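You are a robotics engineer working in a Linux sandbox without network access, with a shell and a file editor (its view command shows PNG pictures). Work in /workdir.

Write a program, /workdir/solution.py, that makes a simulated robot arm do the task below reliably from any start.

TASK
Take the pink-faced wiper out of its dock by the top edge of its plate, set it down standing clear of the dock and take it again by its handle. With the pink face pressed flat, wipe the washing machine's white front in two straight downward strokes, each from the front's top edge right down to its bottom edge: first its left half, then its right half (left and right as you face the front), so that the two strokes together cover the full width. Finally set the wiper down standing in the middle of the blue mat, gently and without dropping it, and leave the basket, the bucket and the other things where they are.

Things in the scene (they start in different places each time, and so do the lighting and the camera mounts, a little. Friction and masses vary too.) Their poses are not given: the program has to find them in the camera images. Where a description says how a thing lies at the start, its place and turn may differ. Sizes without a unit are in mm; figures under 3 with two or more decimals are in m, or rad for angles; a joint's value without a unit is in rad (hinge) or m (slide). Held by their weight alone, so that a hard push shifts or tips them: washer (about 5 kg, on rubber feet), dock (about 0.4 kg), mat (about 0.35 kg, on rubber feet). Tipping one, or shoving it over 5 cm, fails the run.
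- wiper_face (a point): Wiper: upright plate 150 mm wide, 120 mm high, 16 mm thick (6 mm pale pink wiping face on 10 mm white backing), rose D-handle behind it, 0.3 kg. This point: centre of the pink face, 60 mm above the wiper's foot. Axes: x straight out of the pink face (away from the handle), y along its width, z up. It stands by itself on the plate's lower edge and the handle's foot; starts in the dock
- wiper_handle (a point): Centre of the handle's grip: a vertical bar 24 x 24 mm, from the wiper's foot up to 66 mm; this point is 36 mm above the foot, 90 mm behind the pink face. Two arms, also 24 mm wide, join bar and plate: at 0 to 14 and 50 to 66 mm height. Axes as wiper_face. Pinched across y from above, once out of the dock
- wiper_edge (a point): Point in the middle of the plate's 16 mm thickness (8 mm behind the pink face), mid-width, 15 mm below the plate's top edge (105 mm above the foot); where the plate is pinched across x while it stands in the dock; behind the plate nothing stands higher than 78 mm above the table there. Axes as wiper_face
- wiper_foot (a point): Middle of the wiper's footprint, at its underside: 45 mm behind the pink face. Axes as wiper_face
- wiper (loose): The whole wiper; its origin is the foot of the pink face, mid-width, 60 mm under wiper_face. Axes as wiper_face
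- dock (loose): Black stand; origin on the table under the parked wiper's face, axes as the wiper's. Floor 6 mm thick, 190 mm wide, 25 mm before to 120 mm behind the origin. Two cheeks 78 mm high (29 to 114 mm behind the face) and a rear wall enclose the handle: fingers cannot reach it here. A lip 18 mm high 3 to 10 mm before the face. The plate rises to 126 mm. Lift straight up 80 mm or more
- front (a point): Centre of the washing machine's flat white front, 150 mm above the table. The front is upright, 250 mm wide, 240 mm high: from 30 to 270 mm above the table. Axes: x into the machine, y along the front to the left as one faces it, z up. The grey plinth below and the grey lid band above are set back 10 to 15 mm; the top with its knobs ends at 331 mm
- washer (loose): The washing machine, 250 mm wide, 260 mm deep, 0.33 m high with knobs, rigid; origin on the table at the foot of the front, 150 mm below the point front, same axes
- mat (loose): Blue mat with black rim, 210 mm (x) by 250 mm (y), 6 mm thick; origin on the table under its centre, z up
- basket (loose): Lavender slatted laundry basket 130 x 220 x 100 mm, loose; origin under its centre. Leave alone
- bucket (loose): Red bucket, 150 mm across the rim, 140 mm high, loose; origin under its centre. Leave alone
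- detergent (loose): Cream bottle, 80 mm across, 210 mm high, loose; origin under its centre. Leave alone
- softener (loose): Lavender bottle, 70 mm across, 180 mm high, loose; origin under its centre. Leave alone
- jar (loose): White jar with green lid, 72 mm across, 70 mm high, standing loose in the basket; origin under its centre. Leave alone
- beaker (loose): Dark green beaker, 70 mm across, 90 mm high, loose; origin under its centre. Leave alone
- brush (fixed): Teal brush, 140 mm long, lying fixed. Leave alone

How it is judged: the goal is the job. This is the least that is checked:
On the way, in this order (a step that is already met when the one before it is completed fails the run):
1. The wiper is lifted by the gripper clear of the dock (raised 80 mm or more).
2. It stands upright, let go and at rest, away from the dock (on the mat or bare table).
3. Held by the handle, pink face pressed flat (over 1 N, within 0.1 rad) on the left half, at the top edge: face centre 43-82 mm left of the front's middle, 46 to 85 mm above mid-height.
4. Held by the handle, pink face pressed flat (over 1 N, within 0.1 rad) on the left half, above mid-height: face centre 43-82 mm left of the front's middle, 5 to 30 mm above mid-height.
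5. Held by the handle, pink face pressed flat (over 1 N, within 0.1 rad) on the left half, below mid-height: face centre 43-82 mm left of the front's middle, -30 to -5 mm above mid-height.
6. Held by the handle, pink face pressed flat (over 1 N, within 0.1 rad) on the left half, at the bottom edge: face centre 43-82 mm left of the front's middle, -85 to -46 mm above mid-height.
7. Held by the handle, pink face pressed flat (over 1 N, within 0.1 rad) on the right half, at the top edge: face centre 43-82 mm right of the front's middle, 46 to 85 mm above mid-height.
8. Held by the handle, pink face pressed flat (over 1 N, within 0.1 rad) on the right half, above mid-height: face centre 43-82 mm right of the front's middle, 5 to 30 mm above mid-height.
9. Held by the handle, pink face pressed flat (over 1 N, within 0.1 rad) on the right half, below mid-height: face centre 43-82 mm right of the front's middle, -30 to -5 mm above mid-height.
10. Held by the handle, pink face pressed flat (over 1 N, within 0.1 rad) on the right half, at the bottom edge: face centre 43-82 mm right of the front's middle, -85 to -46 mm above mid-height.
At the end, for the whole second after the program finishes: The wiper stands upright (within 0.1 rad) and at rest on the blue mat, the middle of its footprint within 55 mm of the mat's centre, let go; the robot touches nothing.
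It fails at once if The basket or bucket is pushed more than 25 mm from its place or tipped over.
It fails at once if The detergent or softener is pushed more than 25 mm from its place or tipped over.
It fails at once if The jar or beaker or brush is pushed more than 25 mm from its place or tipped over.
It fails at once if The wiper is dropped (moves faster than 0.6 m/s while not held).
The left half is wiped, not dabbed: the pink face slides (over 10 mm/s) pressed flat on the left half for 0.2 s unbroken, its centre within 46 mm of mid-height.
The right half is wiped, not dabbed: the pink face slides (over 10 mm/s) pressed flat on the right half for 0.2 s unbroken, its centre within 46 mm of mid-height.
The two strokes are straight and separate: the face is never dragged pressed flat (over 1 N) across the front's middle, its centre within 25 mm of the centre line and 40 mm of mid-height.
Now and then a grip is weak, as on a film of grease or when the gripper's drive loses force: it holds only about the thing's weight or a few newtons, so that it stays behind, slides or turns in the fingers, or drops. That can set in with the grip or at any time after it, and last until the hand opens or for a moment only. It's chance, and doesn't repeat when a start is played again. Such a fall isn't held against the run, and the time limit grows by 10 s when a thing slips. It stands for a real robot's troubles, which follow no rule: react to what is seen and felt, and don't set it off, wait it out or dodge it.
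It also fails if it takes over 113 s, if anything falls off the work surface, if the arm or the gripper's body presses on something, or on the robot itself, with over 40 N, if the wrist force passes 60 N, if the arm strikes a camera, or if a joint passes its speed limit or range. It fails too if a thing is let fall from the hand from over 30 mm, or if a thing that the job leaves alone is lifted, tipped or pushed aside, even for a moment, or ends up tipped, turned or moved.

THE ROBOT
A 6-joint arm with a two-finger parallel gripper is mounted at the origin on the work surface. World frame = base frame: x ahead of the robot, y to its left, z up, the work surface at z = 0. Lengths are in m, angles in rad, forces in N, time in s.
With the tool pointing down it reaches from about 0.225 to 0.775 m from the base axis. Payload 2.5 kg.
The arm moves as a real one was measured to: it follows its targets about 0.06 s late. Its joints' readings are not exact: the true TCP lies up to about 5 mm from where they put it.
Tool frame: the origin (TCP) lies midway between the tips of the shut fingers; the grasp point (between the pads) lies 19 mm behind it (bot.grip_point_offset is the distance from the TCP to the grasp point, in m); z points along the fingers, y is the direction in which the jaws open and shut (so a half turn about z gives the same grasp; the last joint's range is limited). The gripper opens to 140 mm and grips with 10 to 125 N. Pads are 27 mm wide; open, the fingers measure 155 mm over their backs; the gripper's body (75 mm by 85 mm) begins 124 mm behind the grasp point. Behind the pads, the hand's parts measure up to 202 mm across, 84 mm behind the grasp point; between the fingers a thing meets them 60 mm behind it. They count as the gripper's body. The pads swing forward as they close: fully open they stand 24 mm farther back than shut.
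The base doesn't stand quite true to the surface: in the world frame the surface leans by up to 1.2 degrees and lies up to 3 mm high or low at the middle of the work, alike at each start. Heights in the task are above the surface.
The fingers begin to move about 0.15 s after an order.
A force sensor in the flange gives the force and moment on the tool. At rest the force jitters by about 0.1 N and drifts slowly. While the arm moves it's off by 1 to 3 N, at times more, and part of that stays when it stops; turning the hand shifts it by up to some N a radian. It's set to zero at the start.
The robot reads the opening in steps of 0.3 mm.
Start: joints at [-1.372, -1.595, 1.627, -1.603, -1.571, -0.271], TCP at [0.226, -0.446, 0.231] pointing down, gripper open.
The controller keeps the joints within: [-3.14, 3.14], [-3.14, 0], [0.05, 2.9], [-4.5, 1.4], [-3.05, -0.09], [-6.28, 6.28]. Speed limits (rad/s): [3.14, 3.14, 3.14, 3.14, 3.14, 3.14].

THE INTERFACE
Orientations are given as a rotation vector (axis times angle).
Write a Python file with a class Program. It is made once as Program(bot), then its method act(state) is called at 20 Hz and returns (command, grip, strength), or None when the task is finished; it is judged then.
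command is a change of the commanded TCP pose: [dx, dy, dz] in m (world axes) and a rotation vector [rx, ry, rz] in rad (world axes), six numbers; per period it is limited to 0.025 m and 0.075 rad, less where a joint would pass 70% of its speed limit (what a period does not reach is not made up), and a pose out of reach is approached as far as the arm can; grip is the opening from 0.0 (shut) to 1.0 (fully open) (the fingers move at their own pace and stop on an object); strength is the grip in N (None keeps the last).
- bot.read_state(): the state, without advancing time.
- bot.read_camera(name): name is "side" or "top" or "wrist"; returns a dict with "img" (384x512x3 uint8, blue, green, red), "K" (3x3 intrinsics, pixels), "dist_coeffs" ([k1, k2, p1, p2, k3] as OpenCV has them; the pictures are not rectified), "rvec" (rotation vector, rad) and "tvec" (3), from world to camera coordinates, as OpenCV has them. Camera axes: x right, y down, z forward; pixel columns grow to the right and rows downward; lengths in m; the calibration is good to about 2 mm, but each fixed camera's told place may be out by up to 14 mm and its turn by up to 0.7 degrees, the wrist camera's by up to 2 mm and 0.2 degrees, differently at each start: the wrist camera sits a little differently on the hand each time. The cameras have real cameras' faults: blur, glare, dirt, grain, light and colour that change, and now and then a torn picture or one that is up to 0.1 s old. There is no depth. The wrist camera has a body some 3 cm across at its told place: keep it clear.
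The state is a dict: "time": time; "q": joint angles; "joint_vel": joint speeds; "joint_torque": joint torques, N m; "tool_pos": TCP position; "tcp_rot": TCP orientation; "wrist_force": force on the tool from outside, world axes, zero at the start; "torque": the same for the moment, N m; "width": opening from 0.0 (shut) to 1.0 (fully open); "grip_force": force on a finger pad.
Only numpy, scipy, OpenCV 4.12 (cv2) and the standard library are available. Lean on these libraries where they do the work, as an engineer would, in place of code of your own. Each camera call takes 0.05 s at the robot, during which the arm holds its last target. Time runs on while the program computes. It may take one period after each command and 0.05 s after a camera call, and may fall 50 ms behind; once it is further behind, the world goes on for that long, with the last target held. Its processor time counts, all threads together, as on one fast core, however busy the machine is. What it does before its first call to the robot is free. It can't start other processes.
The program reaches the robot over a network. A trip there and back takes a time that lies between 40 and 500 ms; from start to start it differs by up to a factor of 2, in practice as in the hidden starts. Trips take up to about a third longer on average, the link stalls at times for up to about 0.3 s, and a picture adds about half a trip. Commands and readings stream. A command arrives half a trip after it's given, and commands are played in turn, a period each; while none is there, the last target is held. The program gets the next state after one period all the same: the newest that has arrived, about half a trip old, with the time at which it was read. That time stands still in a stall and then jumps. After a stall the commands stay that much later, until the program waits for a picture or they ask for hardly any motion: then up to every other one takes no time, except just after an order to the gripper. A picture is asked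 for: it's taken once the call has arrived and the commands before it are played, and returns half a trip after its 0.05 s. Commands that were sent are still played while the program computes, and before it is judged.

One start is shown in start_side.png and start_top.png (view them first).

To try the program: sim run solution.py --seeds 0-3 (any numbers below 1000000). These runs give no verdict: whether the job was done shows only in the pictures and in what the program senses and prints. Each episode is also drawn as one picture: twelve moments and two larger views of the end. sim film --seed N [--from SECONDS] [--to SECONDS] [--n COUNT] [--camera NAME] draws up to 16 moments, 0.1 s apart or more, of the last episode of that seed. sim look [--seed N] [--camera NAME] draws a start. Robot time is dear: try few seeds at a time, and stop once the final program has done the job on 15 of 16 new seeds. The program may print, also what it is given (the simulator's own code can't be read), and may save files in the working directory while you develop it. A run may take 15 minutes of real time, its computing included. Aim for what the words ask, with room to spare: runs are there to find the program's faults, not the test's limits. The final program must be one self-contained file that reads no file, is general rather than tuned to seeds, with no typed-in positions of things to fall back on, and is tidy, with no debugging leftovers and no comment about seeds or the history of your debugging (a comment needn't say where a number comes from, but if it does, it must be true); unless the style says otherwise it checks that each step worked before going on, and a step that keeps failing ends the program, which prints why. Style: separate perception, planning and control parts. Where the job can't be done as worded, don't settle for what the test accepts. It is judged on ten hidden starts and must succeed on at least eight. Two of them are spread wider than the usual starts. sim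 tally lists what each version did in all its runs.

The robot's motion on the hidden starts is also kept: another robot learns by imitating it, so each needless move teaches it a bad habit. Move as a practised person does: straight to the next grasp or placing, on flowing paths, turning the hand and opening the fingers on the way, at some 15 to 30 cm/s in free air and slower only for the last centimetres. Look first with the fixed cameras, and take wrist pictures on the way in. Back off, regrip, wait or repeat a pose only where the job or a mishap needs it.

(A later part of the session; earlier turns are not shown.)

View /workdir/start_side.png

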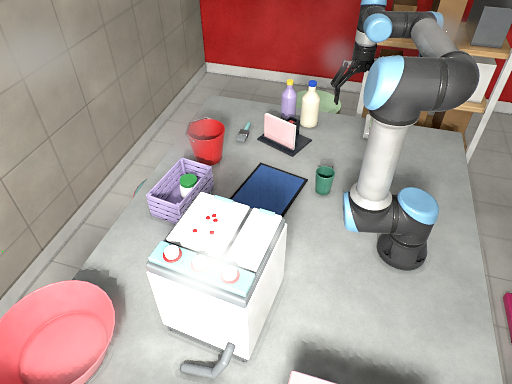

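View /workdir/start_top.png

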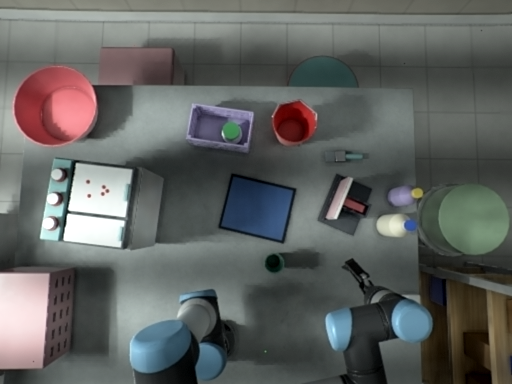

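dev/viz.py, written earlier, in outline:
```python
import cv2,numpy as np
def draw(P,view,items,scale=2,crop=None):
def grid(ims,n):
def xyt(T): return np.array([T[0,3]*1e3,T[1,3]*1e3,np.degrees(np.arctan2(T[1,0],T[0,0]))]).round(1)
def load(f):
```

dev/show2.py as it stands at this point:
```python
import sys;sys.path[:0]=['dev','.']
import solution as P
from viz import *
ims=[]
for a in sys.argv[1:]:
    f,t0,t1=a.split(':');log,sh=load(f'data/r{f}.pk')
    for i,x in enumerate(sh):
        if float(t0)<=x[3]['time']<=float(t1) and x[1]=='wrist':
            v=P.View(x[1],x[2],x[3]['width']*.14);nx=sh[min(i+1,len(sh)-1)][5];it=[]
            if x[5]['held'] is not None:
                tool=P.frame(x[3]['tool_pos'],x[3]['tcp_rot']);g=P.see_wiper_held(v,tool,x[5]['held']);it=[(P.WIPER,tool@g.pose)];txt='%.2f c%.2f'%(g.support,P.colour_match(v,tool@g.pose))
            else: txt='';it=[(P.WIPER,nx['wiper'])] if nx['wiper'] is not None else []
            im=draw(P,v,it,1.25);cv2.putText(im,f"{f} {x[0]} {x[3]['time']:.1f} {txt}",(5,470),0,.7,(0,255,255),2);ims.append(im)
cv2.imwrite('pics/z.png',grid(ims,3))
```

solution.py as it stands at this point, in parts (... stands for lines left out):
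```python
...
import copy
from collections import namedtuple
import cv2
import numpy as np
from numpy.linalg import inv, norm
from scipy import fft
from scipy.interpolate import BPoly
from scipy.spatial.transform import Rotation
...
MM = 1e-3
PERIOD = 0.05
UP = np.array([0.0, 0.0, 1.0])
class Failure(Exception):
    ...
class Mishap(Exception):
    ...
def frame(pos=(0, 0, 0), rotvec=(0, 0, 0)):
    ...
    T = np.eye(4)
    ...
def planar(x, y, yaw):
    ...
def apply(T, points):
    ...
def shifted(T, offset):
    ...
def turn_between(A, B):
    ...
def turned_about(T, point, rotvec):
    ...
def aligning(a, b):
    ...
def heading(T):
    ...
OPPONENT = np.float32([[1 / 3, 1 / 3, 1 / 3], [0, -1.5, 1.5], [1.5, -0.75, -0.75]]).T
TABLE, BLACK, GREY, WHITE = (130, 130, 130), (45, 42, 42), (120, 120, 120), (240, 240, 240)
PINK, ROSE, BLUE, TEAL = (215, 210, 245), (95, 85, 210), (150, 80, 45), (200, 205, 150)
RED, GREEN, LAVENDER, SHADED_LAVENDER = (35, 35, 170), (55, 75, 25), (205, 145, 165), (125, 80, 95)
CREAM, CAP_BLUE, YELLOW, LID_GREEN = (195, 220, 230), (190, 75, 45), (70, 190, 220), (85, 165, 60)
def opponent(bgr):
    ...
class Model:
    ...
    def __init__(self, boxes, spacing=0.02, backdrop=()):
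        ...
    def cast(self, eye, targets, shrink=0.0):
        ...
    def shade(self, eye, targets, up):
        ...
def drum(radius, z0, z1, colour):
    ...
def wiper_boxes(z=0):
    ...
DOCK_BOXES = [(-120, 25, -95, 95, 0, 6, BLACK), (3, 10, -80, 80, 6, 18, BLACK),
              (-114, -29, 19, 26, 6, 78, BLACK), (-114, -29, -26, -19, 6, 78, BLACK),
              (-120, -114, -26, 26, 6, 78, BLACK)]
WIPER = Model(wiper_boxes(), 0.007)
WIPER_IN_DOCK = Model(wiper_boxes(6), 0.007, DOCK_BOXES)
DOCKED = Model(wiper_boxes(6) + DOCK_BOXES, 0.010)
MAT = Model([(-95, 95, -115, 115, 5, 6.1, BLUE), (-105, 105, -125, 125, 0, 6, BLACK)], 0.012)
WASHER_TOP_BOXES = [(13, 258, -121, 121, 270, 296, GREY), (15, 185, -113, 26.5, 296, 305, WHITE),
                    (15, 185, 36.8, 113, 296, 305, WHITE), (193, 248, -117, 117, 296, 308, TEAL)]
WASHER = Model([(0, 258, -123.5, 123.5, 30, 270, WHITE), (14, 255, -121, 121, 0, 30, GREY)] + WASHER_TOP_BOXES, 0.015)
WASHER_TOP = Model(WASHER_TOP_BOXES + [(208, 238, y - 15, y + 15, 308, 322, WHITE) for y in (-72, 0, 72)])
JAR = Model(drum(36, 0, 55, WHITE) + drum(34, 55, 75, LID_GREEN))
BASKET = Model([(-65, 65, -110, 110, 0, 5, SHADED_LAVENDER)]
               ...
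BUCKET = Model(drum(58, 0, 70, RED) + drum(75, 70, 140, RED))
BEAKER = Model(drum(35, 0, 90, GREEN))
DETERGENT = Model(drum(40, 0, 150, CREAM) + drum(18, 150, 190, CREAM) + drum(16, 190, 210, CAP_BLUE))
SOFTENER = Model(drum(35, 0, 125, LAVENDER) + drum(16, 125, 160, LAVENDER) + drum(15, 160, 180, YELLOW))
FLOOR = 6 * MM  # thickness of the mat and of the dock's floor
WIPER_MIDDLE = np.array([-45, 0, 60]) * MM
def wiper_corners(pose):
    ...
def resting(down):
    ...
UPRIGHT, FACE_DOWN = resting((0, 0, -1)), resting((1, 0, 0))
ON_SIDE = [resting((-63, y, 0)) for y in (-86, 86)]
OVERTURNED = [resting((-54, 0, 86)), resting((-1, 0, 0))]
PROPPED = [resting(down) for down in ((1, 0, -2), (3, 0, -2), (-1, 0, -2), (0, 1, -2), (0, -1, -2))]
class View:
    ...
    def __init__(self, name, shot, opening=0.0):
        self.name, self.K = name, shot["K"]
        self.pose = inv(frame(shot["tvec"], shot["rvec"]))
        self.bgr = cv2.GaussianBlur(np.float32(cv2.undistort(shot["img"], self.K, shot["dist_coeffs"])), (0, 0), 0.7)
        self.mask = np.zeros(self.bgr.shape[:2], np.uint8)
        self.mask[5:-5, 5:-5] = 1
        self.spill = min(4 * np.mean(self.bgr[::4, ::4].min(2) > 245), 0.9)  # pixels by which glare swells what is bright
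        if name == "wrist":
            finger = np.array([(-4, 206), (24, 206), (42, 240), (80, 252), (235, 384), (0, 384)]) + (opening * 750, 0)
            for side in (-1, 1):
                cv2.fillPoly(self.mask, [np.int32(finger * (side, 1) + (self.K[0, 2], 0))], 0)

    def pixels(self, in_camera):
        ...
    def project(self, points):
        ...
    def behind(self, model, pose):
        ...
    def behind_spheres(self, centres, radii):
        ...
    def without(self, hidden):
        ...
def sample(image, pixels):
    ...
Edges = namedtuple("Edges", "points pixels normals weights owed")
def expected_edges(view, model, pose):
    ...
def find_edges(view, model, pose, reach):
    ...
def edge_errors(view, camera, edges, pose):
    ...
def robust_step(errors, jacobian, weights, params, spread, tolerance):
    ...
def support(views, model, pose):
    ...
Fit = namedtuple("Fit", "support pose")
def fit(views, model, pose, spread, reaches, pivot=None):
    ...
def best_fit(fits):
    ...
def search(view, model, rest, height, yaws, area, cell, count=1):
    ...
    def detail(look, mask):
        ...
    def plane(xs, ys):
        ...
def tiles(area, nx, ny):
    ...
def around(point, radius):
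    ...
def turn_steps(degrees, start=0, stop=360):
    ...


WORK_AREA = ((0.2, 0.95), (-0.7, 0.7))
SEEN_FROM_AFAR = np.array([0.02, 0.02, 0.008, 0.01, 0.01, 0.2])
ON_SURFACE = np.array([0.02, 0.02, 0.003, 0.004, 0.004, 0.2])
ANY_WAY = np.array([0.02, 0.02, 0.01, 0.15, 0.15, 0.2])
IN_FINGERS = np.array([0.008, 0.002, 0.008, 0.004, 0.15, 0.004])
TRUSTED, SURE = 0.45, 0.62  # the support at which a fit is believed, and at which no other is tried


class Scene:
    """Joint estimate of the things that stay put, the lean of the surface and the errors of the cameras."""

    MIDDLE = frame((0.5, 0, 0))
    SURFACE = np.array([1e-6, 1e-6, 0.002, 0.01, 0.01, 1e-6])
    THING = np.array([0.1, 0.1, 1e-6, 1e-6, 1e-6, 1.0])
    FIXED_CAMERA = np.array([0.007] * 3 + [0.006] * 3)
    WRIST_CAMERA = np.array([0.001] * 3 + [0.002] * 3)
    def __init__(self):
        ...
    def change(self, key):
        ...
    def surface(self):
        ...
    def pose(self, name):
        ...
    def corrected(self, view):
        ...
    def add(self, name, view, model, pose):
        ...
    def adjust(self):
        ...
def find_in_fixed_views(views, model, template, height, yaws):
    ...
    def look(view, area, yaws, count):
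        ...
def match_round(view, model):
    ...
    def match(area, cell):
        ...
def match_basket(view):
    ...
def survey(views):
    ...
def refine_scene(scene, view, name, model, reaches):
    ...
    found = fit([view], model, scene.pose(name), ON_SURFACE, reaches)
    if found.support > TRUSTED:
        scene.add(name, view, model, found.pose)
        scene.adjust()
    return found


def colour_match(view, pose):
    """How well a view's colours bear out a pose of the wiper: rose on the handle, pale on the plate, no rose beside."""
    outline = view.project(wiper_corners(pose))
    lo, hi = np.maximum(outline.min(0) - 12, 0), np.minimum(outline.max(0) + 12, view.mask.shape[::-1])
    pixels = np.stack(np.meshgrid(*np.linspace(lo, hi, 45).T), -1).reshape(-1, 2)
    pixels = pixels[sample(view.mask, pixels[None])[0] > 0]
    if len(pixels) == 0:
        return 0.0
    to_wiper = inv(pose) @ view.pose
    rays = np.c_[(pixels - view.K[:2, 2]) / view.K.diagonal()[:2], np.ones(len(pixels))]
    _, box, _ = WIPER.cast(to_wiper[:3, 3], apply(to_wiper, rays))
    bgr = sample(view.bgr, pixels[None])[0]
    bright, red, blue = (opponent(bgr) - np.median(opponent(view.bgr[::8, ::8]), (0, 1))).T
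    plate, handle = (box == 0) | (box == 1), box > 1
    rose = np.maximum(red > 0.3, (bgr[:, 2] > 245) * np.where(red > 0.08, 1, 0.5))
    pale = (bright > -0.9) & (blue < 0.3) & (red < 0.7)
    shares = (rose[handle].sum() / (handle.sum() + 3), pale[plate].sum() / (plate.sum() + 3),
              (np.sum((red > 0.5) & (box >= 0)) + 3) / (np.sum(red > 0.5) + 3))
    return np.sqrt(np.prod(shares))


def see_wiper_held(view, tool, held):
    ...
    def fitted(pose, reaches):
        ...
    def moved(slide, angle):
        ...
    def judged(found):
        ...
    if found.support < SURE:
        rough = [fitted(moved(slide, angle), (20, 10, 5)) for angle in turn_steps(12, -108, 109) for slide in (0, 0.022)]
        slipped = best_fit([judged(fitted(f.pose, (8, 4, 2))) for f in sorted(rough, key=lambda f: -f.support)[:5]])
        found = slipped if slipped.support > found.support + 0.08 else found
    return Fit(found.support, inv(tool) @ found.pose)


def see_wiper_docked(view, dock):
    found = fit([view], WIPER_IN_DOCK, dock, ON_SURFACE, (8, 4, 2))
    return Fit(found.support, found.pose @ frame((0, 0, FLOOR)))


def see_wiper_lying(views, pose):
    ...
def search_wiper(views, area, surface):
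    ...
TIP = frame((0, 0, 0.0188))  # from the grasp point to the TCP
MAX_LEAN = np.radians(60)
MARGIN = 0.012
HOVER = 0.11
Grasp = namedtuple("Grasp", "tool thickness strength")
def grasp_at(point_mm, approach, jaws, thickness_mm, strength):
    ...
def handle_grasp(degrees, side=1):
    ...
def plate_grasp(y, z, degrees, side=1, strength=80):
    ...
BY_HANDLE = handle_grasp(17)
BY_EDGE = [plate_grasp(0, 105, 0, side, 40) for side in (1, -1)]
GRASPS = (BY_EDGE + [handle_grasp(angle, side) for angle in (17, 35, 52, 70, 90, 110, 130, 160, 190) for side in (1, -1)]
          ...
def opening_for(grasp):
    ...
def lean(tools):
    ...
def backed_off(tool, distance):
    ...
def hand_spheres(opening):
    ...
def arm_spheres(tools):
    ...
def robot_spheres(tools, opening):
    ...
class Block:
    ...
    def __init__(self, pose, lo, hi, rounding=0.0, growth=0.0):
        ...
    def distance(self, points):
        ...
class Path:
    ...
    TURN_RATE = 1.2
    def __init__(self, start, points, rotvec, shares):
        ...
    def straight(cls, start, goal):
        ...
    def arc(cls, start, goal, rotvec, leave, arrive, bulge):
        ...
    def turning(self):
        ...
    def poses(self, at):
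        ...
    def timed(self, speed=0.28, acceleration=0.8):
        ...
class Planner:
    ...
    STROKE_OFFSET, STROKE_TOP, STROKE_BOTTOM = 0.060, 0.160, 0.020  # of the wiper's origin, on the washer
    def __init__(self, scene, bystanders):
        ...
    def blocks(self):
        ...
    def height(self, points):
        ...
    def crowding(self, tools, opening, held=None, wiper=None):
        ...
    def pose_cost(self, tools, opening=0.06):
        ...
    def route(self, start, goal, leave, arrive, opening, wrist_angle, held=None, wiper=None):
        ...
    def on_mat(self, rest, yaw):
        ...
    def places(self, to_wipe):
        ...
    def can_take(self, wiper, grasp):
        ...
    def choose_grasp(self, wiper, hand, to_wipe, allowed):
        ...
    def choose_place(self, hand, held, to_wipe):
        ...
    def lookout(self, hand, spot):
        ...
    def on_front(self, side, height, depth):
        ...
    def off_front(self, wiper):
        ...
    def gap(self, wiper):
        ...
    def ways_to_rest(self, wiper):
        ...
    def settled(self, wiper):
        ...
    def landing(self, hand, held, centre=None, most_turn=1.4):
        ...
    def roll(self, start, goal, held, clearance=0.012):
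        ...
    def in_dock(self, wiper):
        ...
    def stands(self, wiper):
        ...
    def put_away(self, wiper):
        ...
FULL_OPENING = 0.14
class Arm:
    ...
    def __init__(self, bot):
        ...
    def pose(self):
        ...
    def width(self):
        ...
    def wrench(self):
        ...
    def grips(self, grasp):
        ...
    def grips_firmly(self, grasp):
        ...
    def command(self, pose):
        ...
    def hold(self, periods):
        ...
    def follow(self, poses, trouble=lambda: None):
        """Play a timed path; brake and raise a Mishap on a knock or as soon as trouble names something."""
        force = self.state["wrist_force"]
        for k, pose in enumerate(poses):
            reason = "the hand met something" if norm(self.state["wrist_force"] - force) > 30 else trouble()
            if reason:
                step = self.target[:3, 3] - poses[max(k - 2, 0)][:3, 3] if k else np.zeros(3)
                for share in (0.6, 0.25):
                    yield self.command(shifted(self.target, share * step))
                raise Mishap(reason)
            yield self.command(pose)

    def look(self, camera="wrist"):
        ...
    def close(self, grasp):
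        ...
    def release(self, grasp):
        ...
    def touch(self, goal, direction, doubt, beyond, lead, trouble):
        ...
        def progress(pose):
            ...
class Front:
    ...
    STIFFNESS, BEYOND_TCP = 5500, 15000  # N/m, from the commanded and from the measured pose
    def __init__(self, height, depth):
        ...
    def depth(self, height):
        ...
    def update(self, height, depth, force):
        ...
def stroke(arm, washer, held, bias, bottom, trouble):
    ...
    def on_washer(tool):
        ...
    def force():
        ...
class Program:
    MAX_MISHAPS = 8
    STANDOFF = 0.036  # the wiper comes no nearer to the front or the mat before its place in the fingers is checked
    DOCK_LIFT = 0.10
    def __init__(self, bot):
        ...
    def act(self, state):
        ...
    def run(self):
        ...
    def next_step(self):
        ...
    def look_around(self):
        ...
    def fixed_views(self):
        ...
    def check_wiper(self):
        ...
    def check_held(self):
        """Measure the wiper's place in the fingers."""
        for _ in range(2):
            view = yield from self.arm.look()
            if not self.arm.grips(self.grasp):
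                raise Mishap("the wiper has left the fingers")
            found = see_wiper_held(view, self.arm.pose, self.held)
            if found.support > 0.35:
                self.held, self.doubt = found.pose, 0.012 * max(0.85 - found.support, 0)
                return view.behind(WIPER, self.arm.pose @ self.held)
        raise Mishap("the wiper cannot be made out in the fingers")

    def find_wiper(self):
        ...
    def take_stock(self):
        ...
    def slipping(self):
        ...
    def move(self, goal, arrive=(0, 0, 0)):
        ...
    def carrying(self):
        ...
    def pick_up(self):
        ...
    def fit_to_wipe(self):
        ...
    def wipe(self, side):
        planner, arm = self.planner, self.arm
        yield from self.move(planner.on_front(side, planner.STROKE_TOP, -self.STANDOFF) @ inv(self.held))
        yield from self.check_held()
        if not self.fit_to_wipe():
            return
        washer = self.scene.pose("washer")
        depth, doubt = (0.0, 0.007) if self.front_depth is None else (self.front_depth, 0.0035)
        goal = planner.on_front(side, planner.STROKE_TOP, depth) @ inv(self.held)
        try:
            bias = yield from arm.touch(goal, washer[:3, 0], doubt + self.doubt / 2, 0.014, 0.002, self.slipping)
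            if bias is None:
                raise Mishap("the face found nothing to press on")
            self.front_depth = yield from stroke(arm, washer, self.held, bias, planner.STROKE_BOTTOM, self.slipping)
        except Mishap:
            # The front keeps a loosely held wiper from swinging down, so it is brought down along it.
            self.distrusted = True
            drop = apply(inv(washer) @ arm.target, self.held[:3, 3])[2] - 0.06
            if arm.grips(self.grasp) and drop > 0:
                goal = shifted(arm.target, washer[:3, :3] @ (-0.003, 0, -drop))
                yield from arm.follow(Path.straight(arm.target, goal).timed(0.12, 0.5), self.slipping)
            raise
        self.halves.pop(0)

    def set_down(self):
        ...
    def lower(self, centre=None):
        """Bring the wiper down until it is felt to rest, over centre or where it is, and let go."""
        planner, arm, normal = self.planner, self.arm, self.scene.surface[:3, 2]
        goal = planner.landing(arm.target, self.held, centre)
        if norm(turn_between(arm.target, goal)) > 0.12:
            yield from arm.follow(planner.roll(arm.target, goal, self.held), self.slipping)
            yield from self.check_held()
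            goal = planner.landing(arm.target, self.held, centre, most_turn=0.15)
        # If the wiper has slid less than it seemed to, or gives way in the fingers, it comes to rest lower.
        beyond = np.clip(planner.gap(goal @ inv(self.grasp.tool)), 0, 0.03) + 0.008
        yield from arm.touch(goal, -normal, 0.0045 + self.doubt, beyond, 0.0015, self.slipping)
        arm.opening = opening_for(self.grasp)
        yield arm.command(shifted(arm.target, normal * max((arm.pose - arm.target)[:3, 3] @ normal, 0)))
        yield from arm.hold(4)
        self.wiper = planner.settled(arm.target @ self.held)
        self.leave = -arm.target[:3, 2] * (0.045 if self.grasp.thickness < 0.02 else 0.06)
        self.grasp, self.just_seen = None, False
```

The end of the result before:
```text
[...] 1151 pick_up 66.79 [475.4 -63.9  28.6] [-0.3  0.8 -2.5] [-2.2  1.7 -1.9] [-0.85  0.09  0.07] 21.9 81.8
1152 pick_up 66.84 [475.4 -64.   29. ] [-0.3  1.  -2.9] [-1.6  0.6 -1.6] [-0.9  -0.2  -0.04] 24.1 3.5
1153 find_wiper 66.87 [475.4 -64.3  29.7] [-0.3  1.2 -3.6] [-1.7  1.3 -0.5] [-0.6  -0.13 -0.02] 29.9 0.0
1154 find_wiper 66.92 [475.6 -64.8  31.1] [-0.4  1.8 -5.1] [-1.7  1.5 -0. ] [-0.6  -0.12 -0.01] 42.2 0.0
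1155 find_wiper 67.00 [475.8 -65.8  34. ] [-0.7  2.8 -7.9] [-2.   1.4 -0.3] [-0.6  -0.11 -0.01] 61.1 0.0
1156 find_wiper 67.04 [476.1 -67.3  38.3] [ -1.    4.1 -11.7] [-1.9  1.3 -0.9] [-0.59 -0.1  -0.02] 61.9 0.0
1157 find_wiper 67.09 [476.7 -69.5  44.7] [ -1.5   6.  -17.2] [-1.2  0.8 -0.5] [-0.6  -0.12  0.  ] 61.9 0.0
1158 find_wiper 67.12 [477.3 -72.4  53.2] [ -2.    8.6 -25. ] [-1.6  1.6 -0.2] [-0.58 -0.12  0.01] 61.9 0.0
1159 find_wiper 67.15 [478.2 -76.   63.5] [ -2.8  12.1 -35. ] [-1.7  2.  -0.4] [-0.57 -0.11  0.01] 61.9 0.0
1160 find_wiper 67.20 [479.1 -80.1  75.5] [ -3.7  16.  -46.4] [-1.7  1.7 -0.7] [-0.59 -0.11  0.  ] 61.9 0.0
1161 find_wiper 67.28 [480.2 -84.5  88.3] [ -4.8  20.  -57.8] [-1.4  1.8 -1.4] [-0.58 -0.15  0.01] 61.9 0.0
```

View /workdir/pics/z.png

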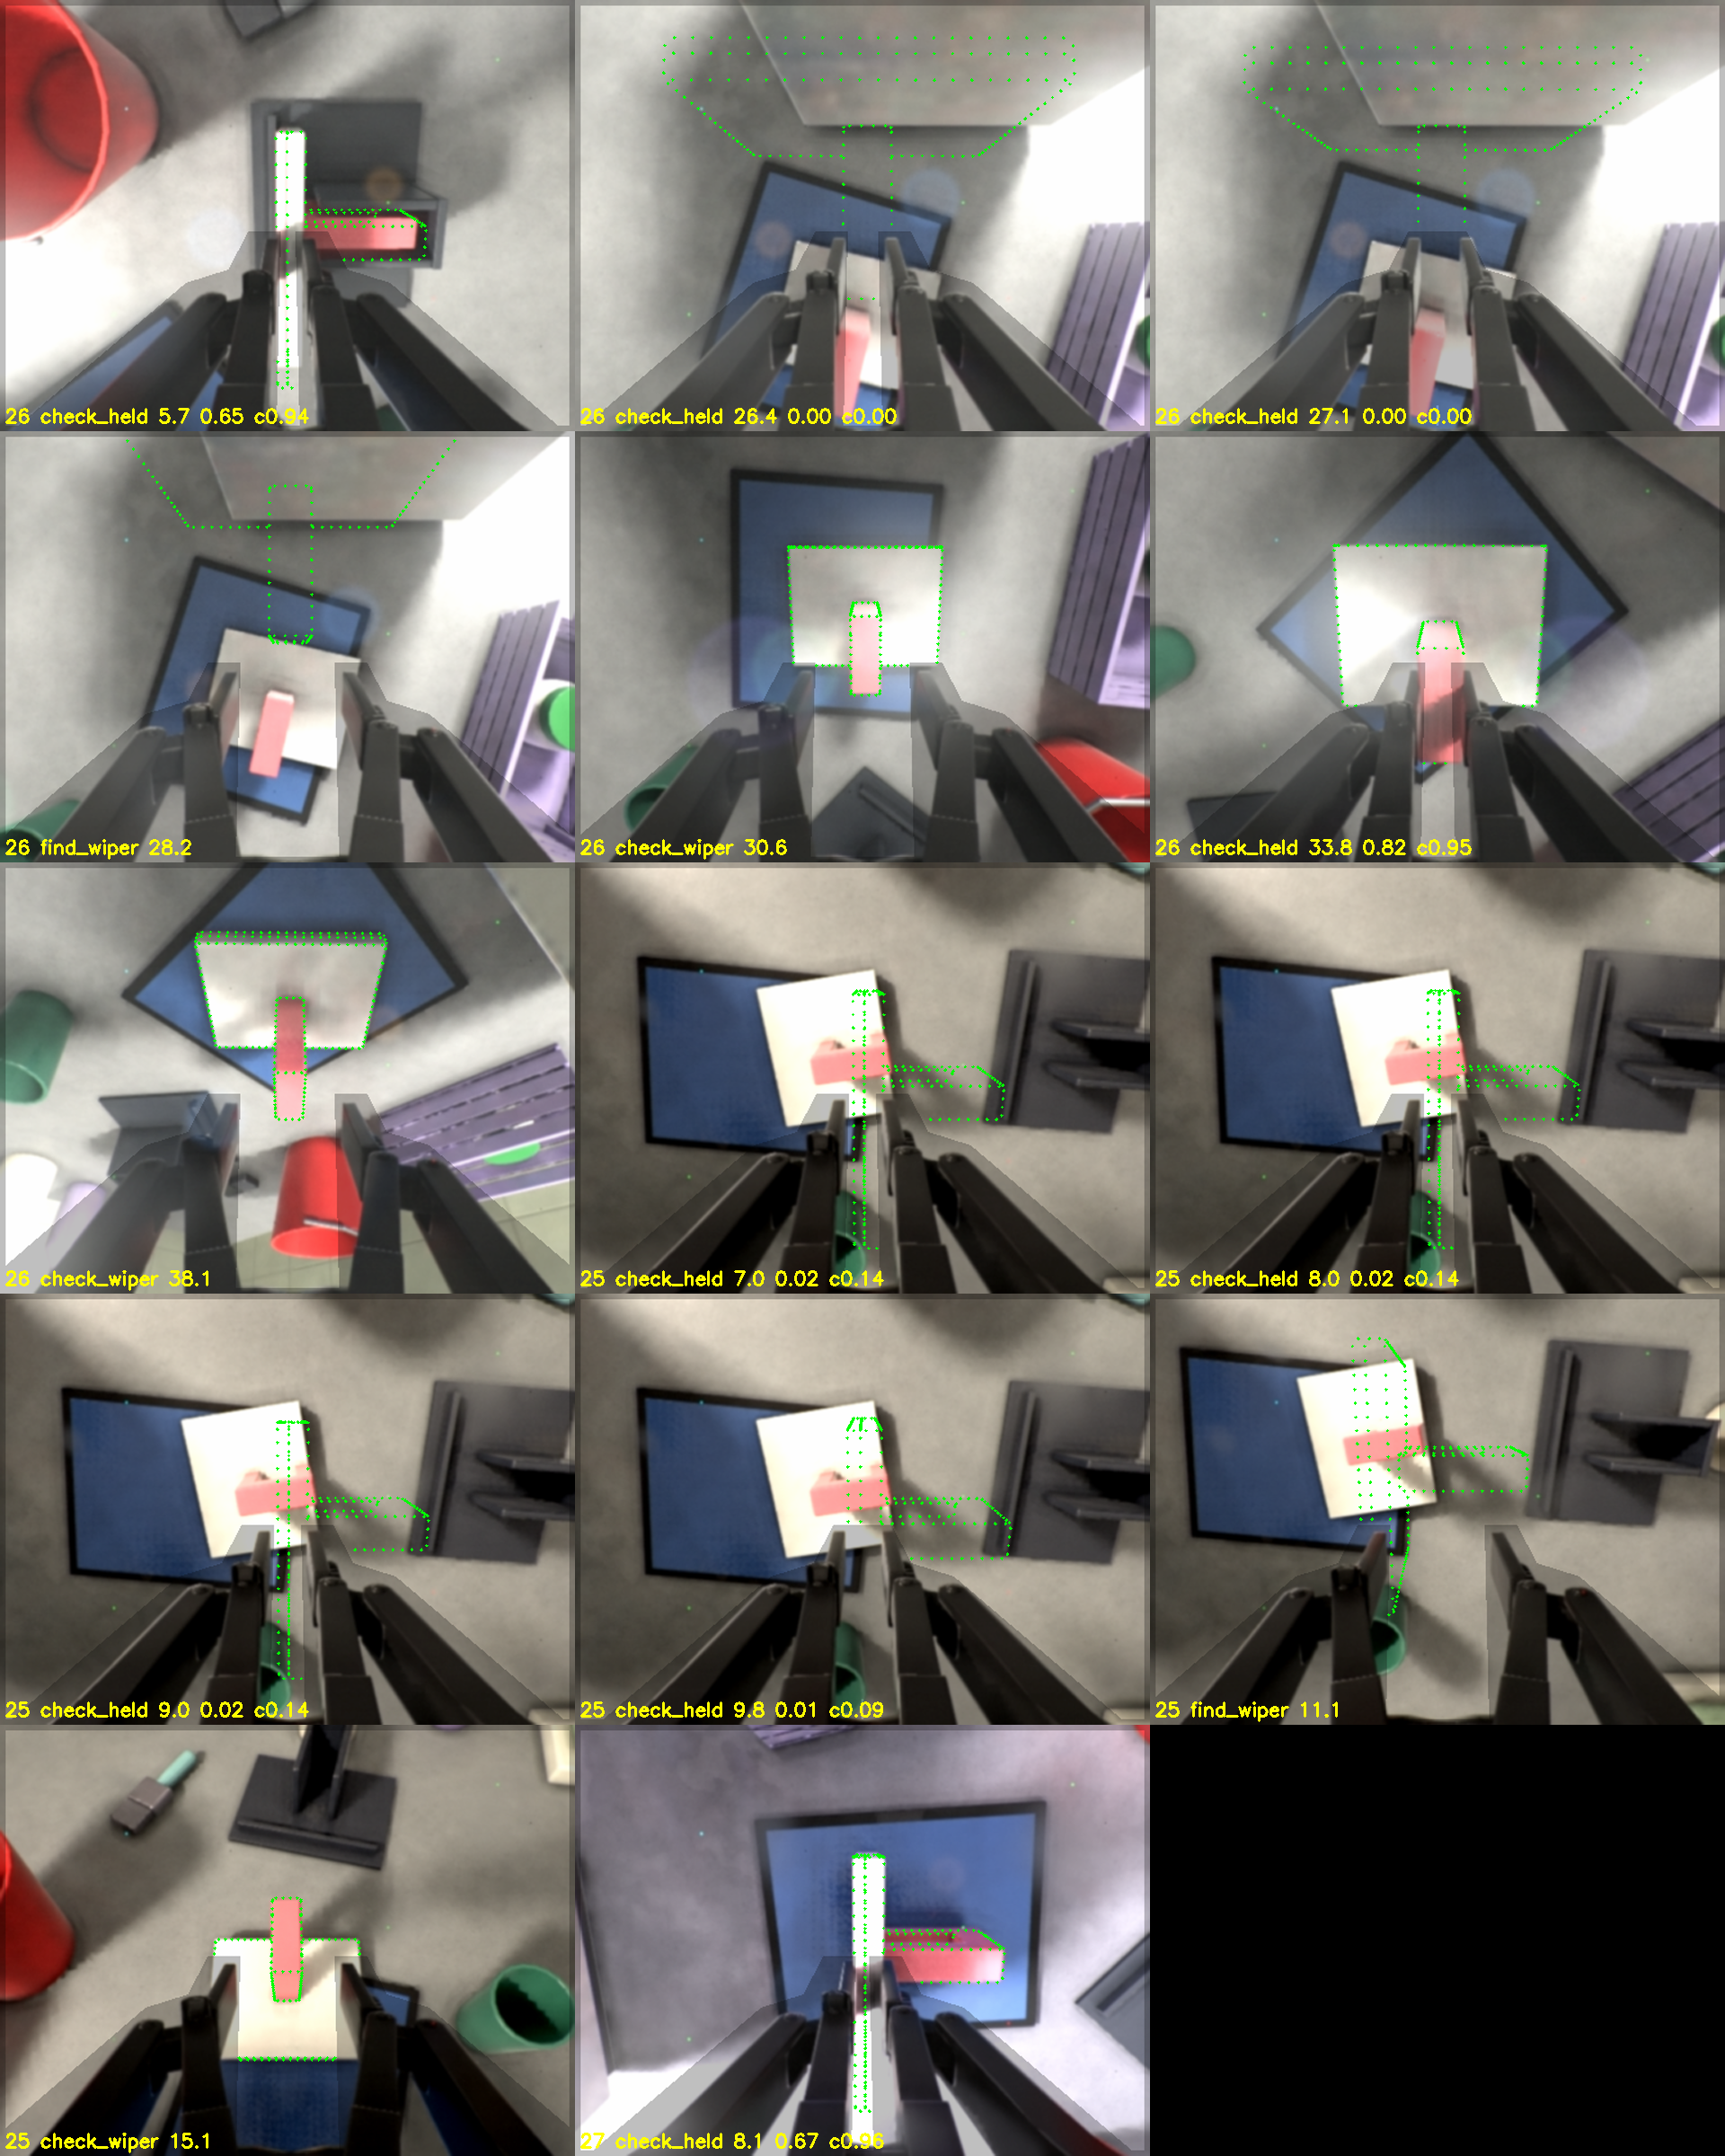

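```bash
cd /workdir && grep -n "spill" solution.py; python3 - <<'E'
s=open('solution.py').read()
a=s.index("def colour_match(");b=s.index("def see_wiper_docked")
s=s[:a]+'''def wiper_pixels(view, pose):
    """Colours on a grid of pixels round a pose of the wiper, with the box and the axis of the face seen at each."""
    outline = view.project(wiper_corners(pose))
    lo, hi = np.maximum(outline.min(0) - 12, 0), np.minimum(outline.max(0) + 12, view.mask.shape[::-1])
    pixels = np.stack(np.meshgrid(*np.linspace(lo, hi, 60).T), -1)
    usable = sample(view.mask, pixels) > 0
    to_wiper = inv(pose) @ view.pose
    rays = np.c_[(pixels[usable] - view.K[:2, 2]) / view.K.diagonal()[:2], np.ones(usable.sum())]
    _, box, axis = WIPER.cast(to_wiper[:3, 3], apply(to_wiper, rays))
    return sample(view.bgr, pixels)[usable], box, axis


def colour_match(view, pose):
    """How well a view's colours bear out a pose of the wiper: rose on the handle, pale on the plate, no rose beside."""
    bgr, box, _ = wiper_pixels(view, pose)
    bright, red, blue = (opponent(bgr) - view.typical).T
    plate, handle = (box == 0) | (box == 1), box > 1
    rose = np.maximum(red > 0.3, (bgr[:, 2] > 245) * np.where(red > 0.08, 1, 0.5))
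    pale = (bright > -0.9) & (blue < 0.3) & (red < 0.7)
    shares = (rose[handle].sum() / (handle.sum() + 3), pale[plate].sum() / (plate.sum() + 3),
              (np.sum((red > 0.5) & (box >= 0)) + 3) / (np.sum(red > 0.5) + 3))
    return np.sqrt(np.prod(shares))


def patchiness(view, pose):
    """Share of the plate that is much lighter or darker than the rest of its face; a wrong pose mixes faces."""
    bgr, box, axis = wiper_pixels(view, pose)
    bright, plate = opponent(bgr)[:, 0], (box == 0) | (box == 1)
    faces = [bright[plate & (axis == k)] for k in np.unique(axis[plate])]
    return sum(np.minimum(((face - np.median(face)) / 0.2) ** 2, 1).sum() for face in faces) / max(plate.sum(), 1)


def see_wiper_held(view, tool, held, lay):
    """The wiper's pose in the fingers: as it was held, slid out, left behind where it lay or, less likely, turned."""
    pivot, expected, rated = tool @ inv(TIP), tool @ held, []

    def moved(pose, slide, angle):
        return pivot @ frame((0, 0, slide), (0, angle, 0)) @ inv(pivot) @ pose

    def best_after_trying(poses):
        for pose in poses:
            edges, pose = fit([view], WIPER, pose, IN_FINGERS, (7, 4, 2), pivot)
            found = Fit(edges * colour_match(view, pose), pose)
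            unlikely = min(0.4 * norm(turn_between(expected, pose)), 0.08)
            rated.append((found.support - 0.6 * patchiness(view, pose) - unlikely, found))
        return max(rated, key=lambda r: r[0])[1]

    found = best_after_trying([moved(expected, slide, 0) for slide in (-0.004, 0.002, 0.008, 0.014, 0.02)]
                              + [lay] * int(norm((lay - expected)[:3, 3]) < 0.06))
    if found.support < SURE:
        rough = [fit([view], WIPER, moved(expected, slide, angle), IN_FINGERS, (20, 10, 5), pivot)
                 for angle in turn_steps(12, -108, 109) for slide in (0, 0.022)]
        found = best_after_trying(f.pose for f in sorted(rough, key=lambda f: -f.support)[:5])
    if found.support < CLEAR:
        found = best_after_trying(moved(found.pose, slide, angle) for slide in (-0.004, 0.006) for angle in (-0.24, -0.12, 0.12, 0.24))
    return Fit(found.support, inv(tool) @ found.pose)


'''+s[b:]
s=s.replace("TRUSTED, SURE = 0.45, 0.62  # the support at which a fit is believed, and at which no other is tried",
"TRUSTED, SURE, CLEAR = 0.45, 0.62, 0.85  # support at which a fit is believed, needs no wider search, leaves no doubt")
s=s.replace("""        self.spill = min(""","""        self.typical = np.median(opponent(self.bgr[::8, ::8]), (0, 1))
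        self.spill = min(""")
s=s.replace("""            found = see_wiper_held(view, self.arm.pose, self.held)
            if found.support > 0.35:
                self.held, self.doubt = found.pose, 0.012 * max(0.85 - found.support, 0)
""","""            found = see_wiper_held(view, self.arm.pose, self.held, self.wiper)
            if found.support > 0.35:
                self.held = found.pose
                slip = np.abs(wiper_corners(self.held) - wiper_corners(inv(self.grasp.tool))).max()
                self.doubt = min(max(CLEAR - found.support, 0) * (0.008 + 2 * slip), 0.015)
""")
s=s.replace("""        force = self.state["wrist_force"]
        for k, pose in enumerate(poses):
            reason = "the hand met something" if norm(self.state["wrist_force"] - force) > 30 else trouble()
""","""        limit = max(norm(self.state["wrist_force"]) + 15, 32)
        for k, pose in enumerate(poses):
            reason = "the hand met something" if norm(self.state["wrist_force"]) > limit else trouble()
""")
a=s.index("        # If the wiper has slid less");b=s.index("        self.wiper = planner.settled")
s=s[:a]+"""        if planner.gap(arm.target @ self.held) > 0.004 or norm(turn_between(arm.target, goal)) > 0.06:
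            yield from arm.touch(goal, -normal, 0.0035 + self.doubt, 0.008 + self.doubt, 0.0012, self.slipping)
        arm.opening = opening_for(self.grasp)
        yield arm.command(shifted(arm.target, normal * max((arm.pose - arm.target)[:3, 3] @ normal, 0)))
        yield from arm.hold(4)
"""+s[b:]
s=s.replace("(0.0, 0.007) if self.front_depth","(0.0, 0.008) if self.front_depth")
open('solution.py','w').write(s)
E
cat > dev/t12.py <<'E'
import sys;sys.path[:0]=['dev','.']
import solution as P,time
from viz import *
from multiprocessing import Pool
def job(a):
    f,x=a
    v=P.View(x[1],x[2],x[3]['width']*.14);tool=P.frame(x[3]['tool_pos'],x[3]['tcp_rot']);held=x[5]['held'];pivot=tool@P.inv(P.TIP)
    t=time.time();g=P.see_wiper_held(v,tool,held,x[5]['wiper']);t=time.time()-t
    errs=[]
    for sl,an in((-.012,0),(-.006,.1),(-.01,-.15),(0,.3),(-.02,-.5)):
        h=P.inv(P.TIP)@P.frame((0,0,sl),(0,an,0))@P.TIP@g.pose
        q=P.see_wiper_held(v,tool,h,x[5]['wiper']);errs.append('%4.1f'%(1e3*np.abs(P.wiper_corners(q.pose)-P.wiper_corners(g.pose)).max()))
    txt='%s %.1f %.2f a%.1f'%(f[-7:-3],x[3]['time'],g.support,np.degrees(P.turn_between(g.pose,held)[1]))
    im=draw(P,v,[(P.WIPER,tool@g.pose)],.8);cv2.putText(im,txt,(5,300),0,.6,(0,255,255),2)
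    return txt+' t%.2f '%t+' '.join(errs),im
J=[(f,x) for f in sys.argv[1:] for x in load(f)[1] if x[1]=='wrist' and x[5]['held'] is not None and x[3]['grip_force']>5]
R=Pool(4).map(job,J)
for r in R:print(r[0])
cv2.imwrite('pics/z.png',grid([r[1] for r in R if float(r[0].split()[2])<.8],5))
E
sed -i "s/P.see_wiper_held(v,tool,x\[5\]\['held'\])/P.see_wiper_held(v,tool,x[5]['held'],x[5]['wiper'])/" dev/show2.py
python3 dev/t12.py data/r20.pk data/r23.pk data/r24.pk data/r27.pk data/r0.pk data/r26.pk data/r4.pk data/r5.pk
```

View /workdir/pics/z.png

```text
187:        self.spill = min(4 * np.mean(self.bgr[::4, ::4].min(2) > 245), 0.9)  # pixels by which glare swells what is bright
261:    shift += view.spill * np.sign(ahead - behind) * np.clip((np.maximum(ahead, behind) - 150) / 70, 0, 1)
/r20 7.5 0.87 a0.9 t0.45  0.2  1.4  0.3  0.3  0.2
/r20 16.2 0.92 a0.6 t0.16  0.0  0.0  0.0  0.0  0.0
/r20 22.3 0.93 a-0.1 t0.43  0.0  0.1  0.0  0.1  0.1
/r20 28.8 0.86 a0.1 t0.28  0.1  0.2  0.1  0.1  0.1
/r23 7.7 0.63 a2.3 t0.42  0.2  0.2  1.3  0.1  0.2
/r23 15.6 0.80 a0.5 t0.44  0.0  0.1  0.0  0.0  0.0
/r23 22.3 0.84 a0.0 t0.71  0.1  0.1  0.0  0.1  0.1
/r23 28.1 0.80 a0.0 t0.48  0.1  0.3  0.1  0.1  0.1
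/r24 6.9 0.64 a2.5 t0.42  0.3  0.6  0.9  0.2  0.2
/r24 15.4 0.69 a-0.2 t0.49  0.1  0.1  0.2  0.1  0.2
/r24 20.1 0.71 a7.7 t0.40  7.7  7.7  0.1  0.1  0.2
/r24 21.7 0.61 a-0.2 t2.49  0.0  8.0  0.1  8.0  8.0
/r24 29.1 0.61 a1.9 t1.66  0.2  0.1  0.1  0.1  0.1
/r24 35.1 0.56 a-6.8 t2.31  0.0  3.3  0.0  0.0  0.0
/r24 42.2 0.70 a-6.6 t2.38  0.0  0.1  0.0  0.0  0.0
/r27 8.1 0.67 a1.1 t0.71  2.0  0.4  0.7  2.0  1.9
/r27 16.9 0.91 a0.3 t0.17  0.1  0.1  0.1  0.2  0.2
/r27 23.9 0.95 a0.0 t0.16  0.0  0.1  0.0  0.1  0.1
/r27 36.5 0.95 a3.7 t0.22  0.1  0.1  0.8  0.1  1.0
/r27 42.8 0.94 a0.1 t0.16  0.0  0.0  0.0  0.0  0.0
a/r0 11.6 0.60 a-0.8 t2.27  0.1  0.3  4.6  0.0  0.2
a/r0 19.6 0.67 a4.8 t0.49  0.1  0.0  0.1  0.0  0.0
a/r0 29.9 0.87 a-0.1 t0.25  0.1  0.1  0.1  0.1  0.3
a/r0 38.1 0.44 a-0.8 t2.11  0.2  0.0  7.9  0.5  0.7
a/r0 38.7 0.44 a-0.9 t2.10  0.3  0.4  0.2  0.2  0.1
a/r0 39.4 0.44 a-0.8 t3.49  0.3  0.1  0.1  0.1  0.1
a/r0 40.5 0.47 a1.9 t1.91  0.4  0.4  0.3  0.3  0.3
a/r0 47.5 0.62 a-0.1 t2.30  0.1  0.1 13.4  0.1  0.1
a/r0 53.8 0.63 a0.1 t0.83  0.0  0.0  0.1  0.0  0.1
a/r0 59.5 0.68 a0.0 t0.64  0.1  0.1  0.0  0.1  0.1
/r26 5.7 0.74 a5.4 t0.73 10.3 13.8 14.3  0.3 11.7
/r26 18.9 0.74 a1.7 t0.60  0.5  0.6  0.6  0.6  0.5
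/r26 33.8 0.82 a0.9 t0.51  0.0  0.5  0.2  0.1  0.4
/r26 42.8 0.80 a0.1 t0.48  0.0  0.1  0.0  0.0  0.1
/r26 50.1 0.87 a3.5 t0.20  0.0  0.0  0.1  0.0  0.0
/r26 51.9 0.90 a0.1 t0.22  0.0  0.0  0.0  0.0  0.0
/r26 58.7 0.85 a-0.0 t0.44  0.0  0.0  0.0  0.1  0.1
/r26 64.5 0.91 a-0.0 t0.20  0.0  0.0  0.0  0.0  0.0
a/r4 7.1 0.74 a1.3 t0.46  0.5  0.6  1.3  1.4  1.4
a/r4 20.7 0.90 a0.9 t0.25  0.1  0.1  0.1  0.1  3.8
a/r4 26.8 0.94 a-1.4 t0.30  0.1 14.4  0.1  0.2  0.2
a/r4 33.0 0.86 a-0.9 t0.17  0.1  0.1  0.2  0.2  0.2
a/r5 16.3 0.86 a0.2 t0.23  0.3  0.6  0.3  0.4  0.3
a/r5 23.3 0.92 a0.1 t0.17  0.1  0.1  0.1  0.1  0.1
a/r5 29.8 0.90 a-0.4 t0.21  0.0  0.2  0.1  0.1  0.1
a/r5 35.3 0.83 a-0.4 t0.55  0.0  0.1  0.0  0.0  0.1
```

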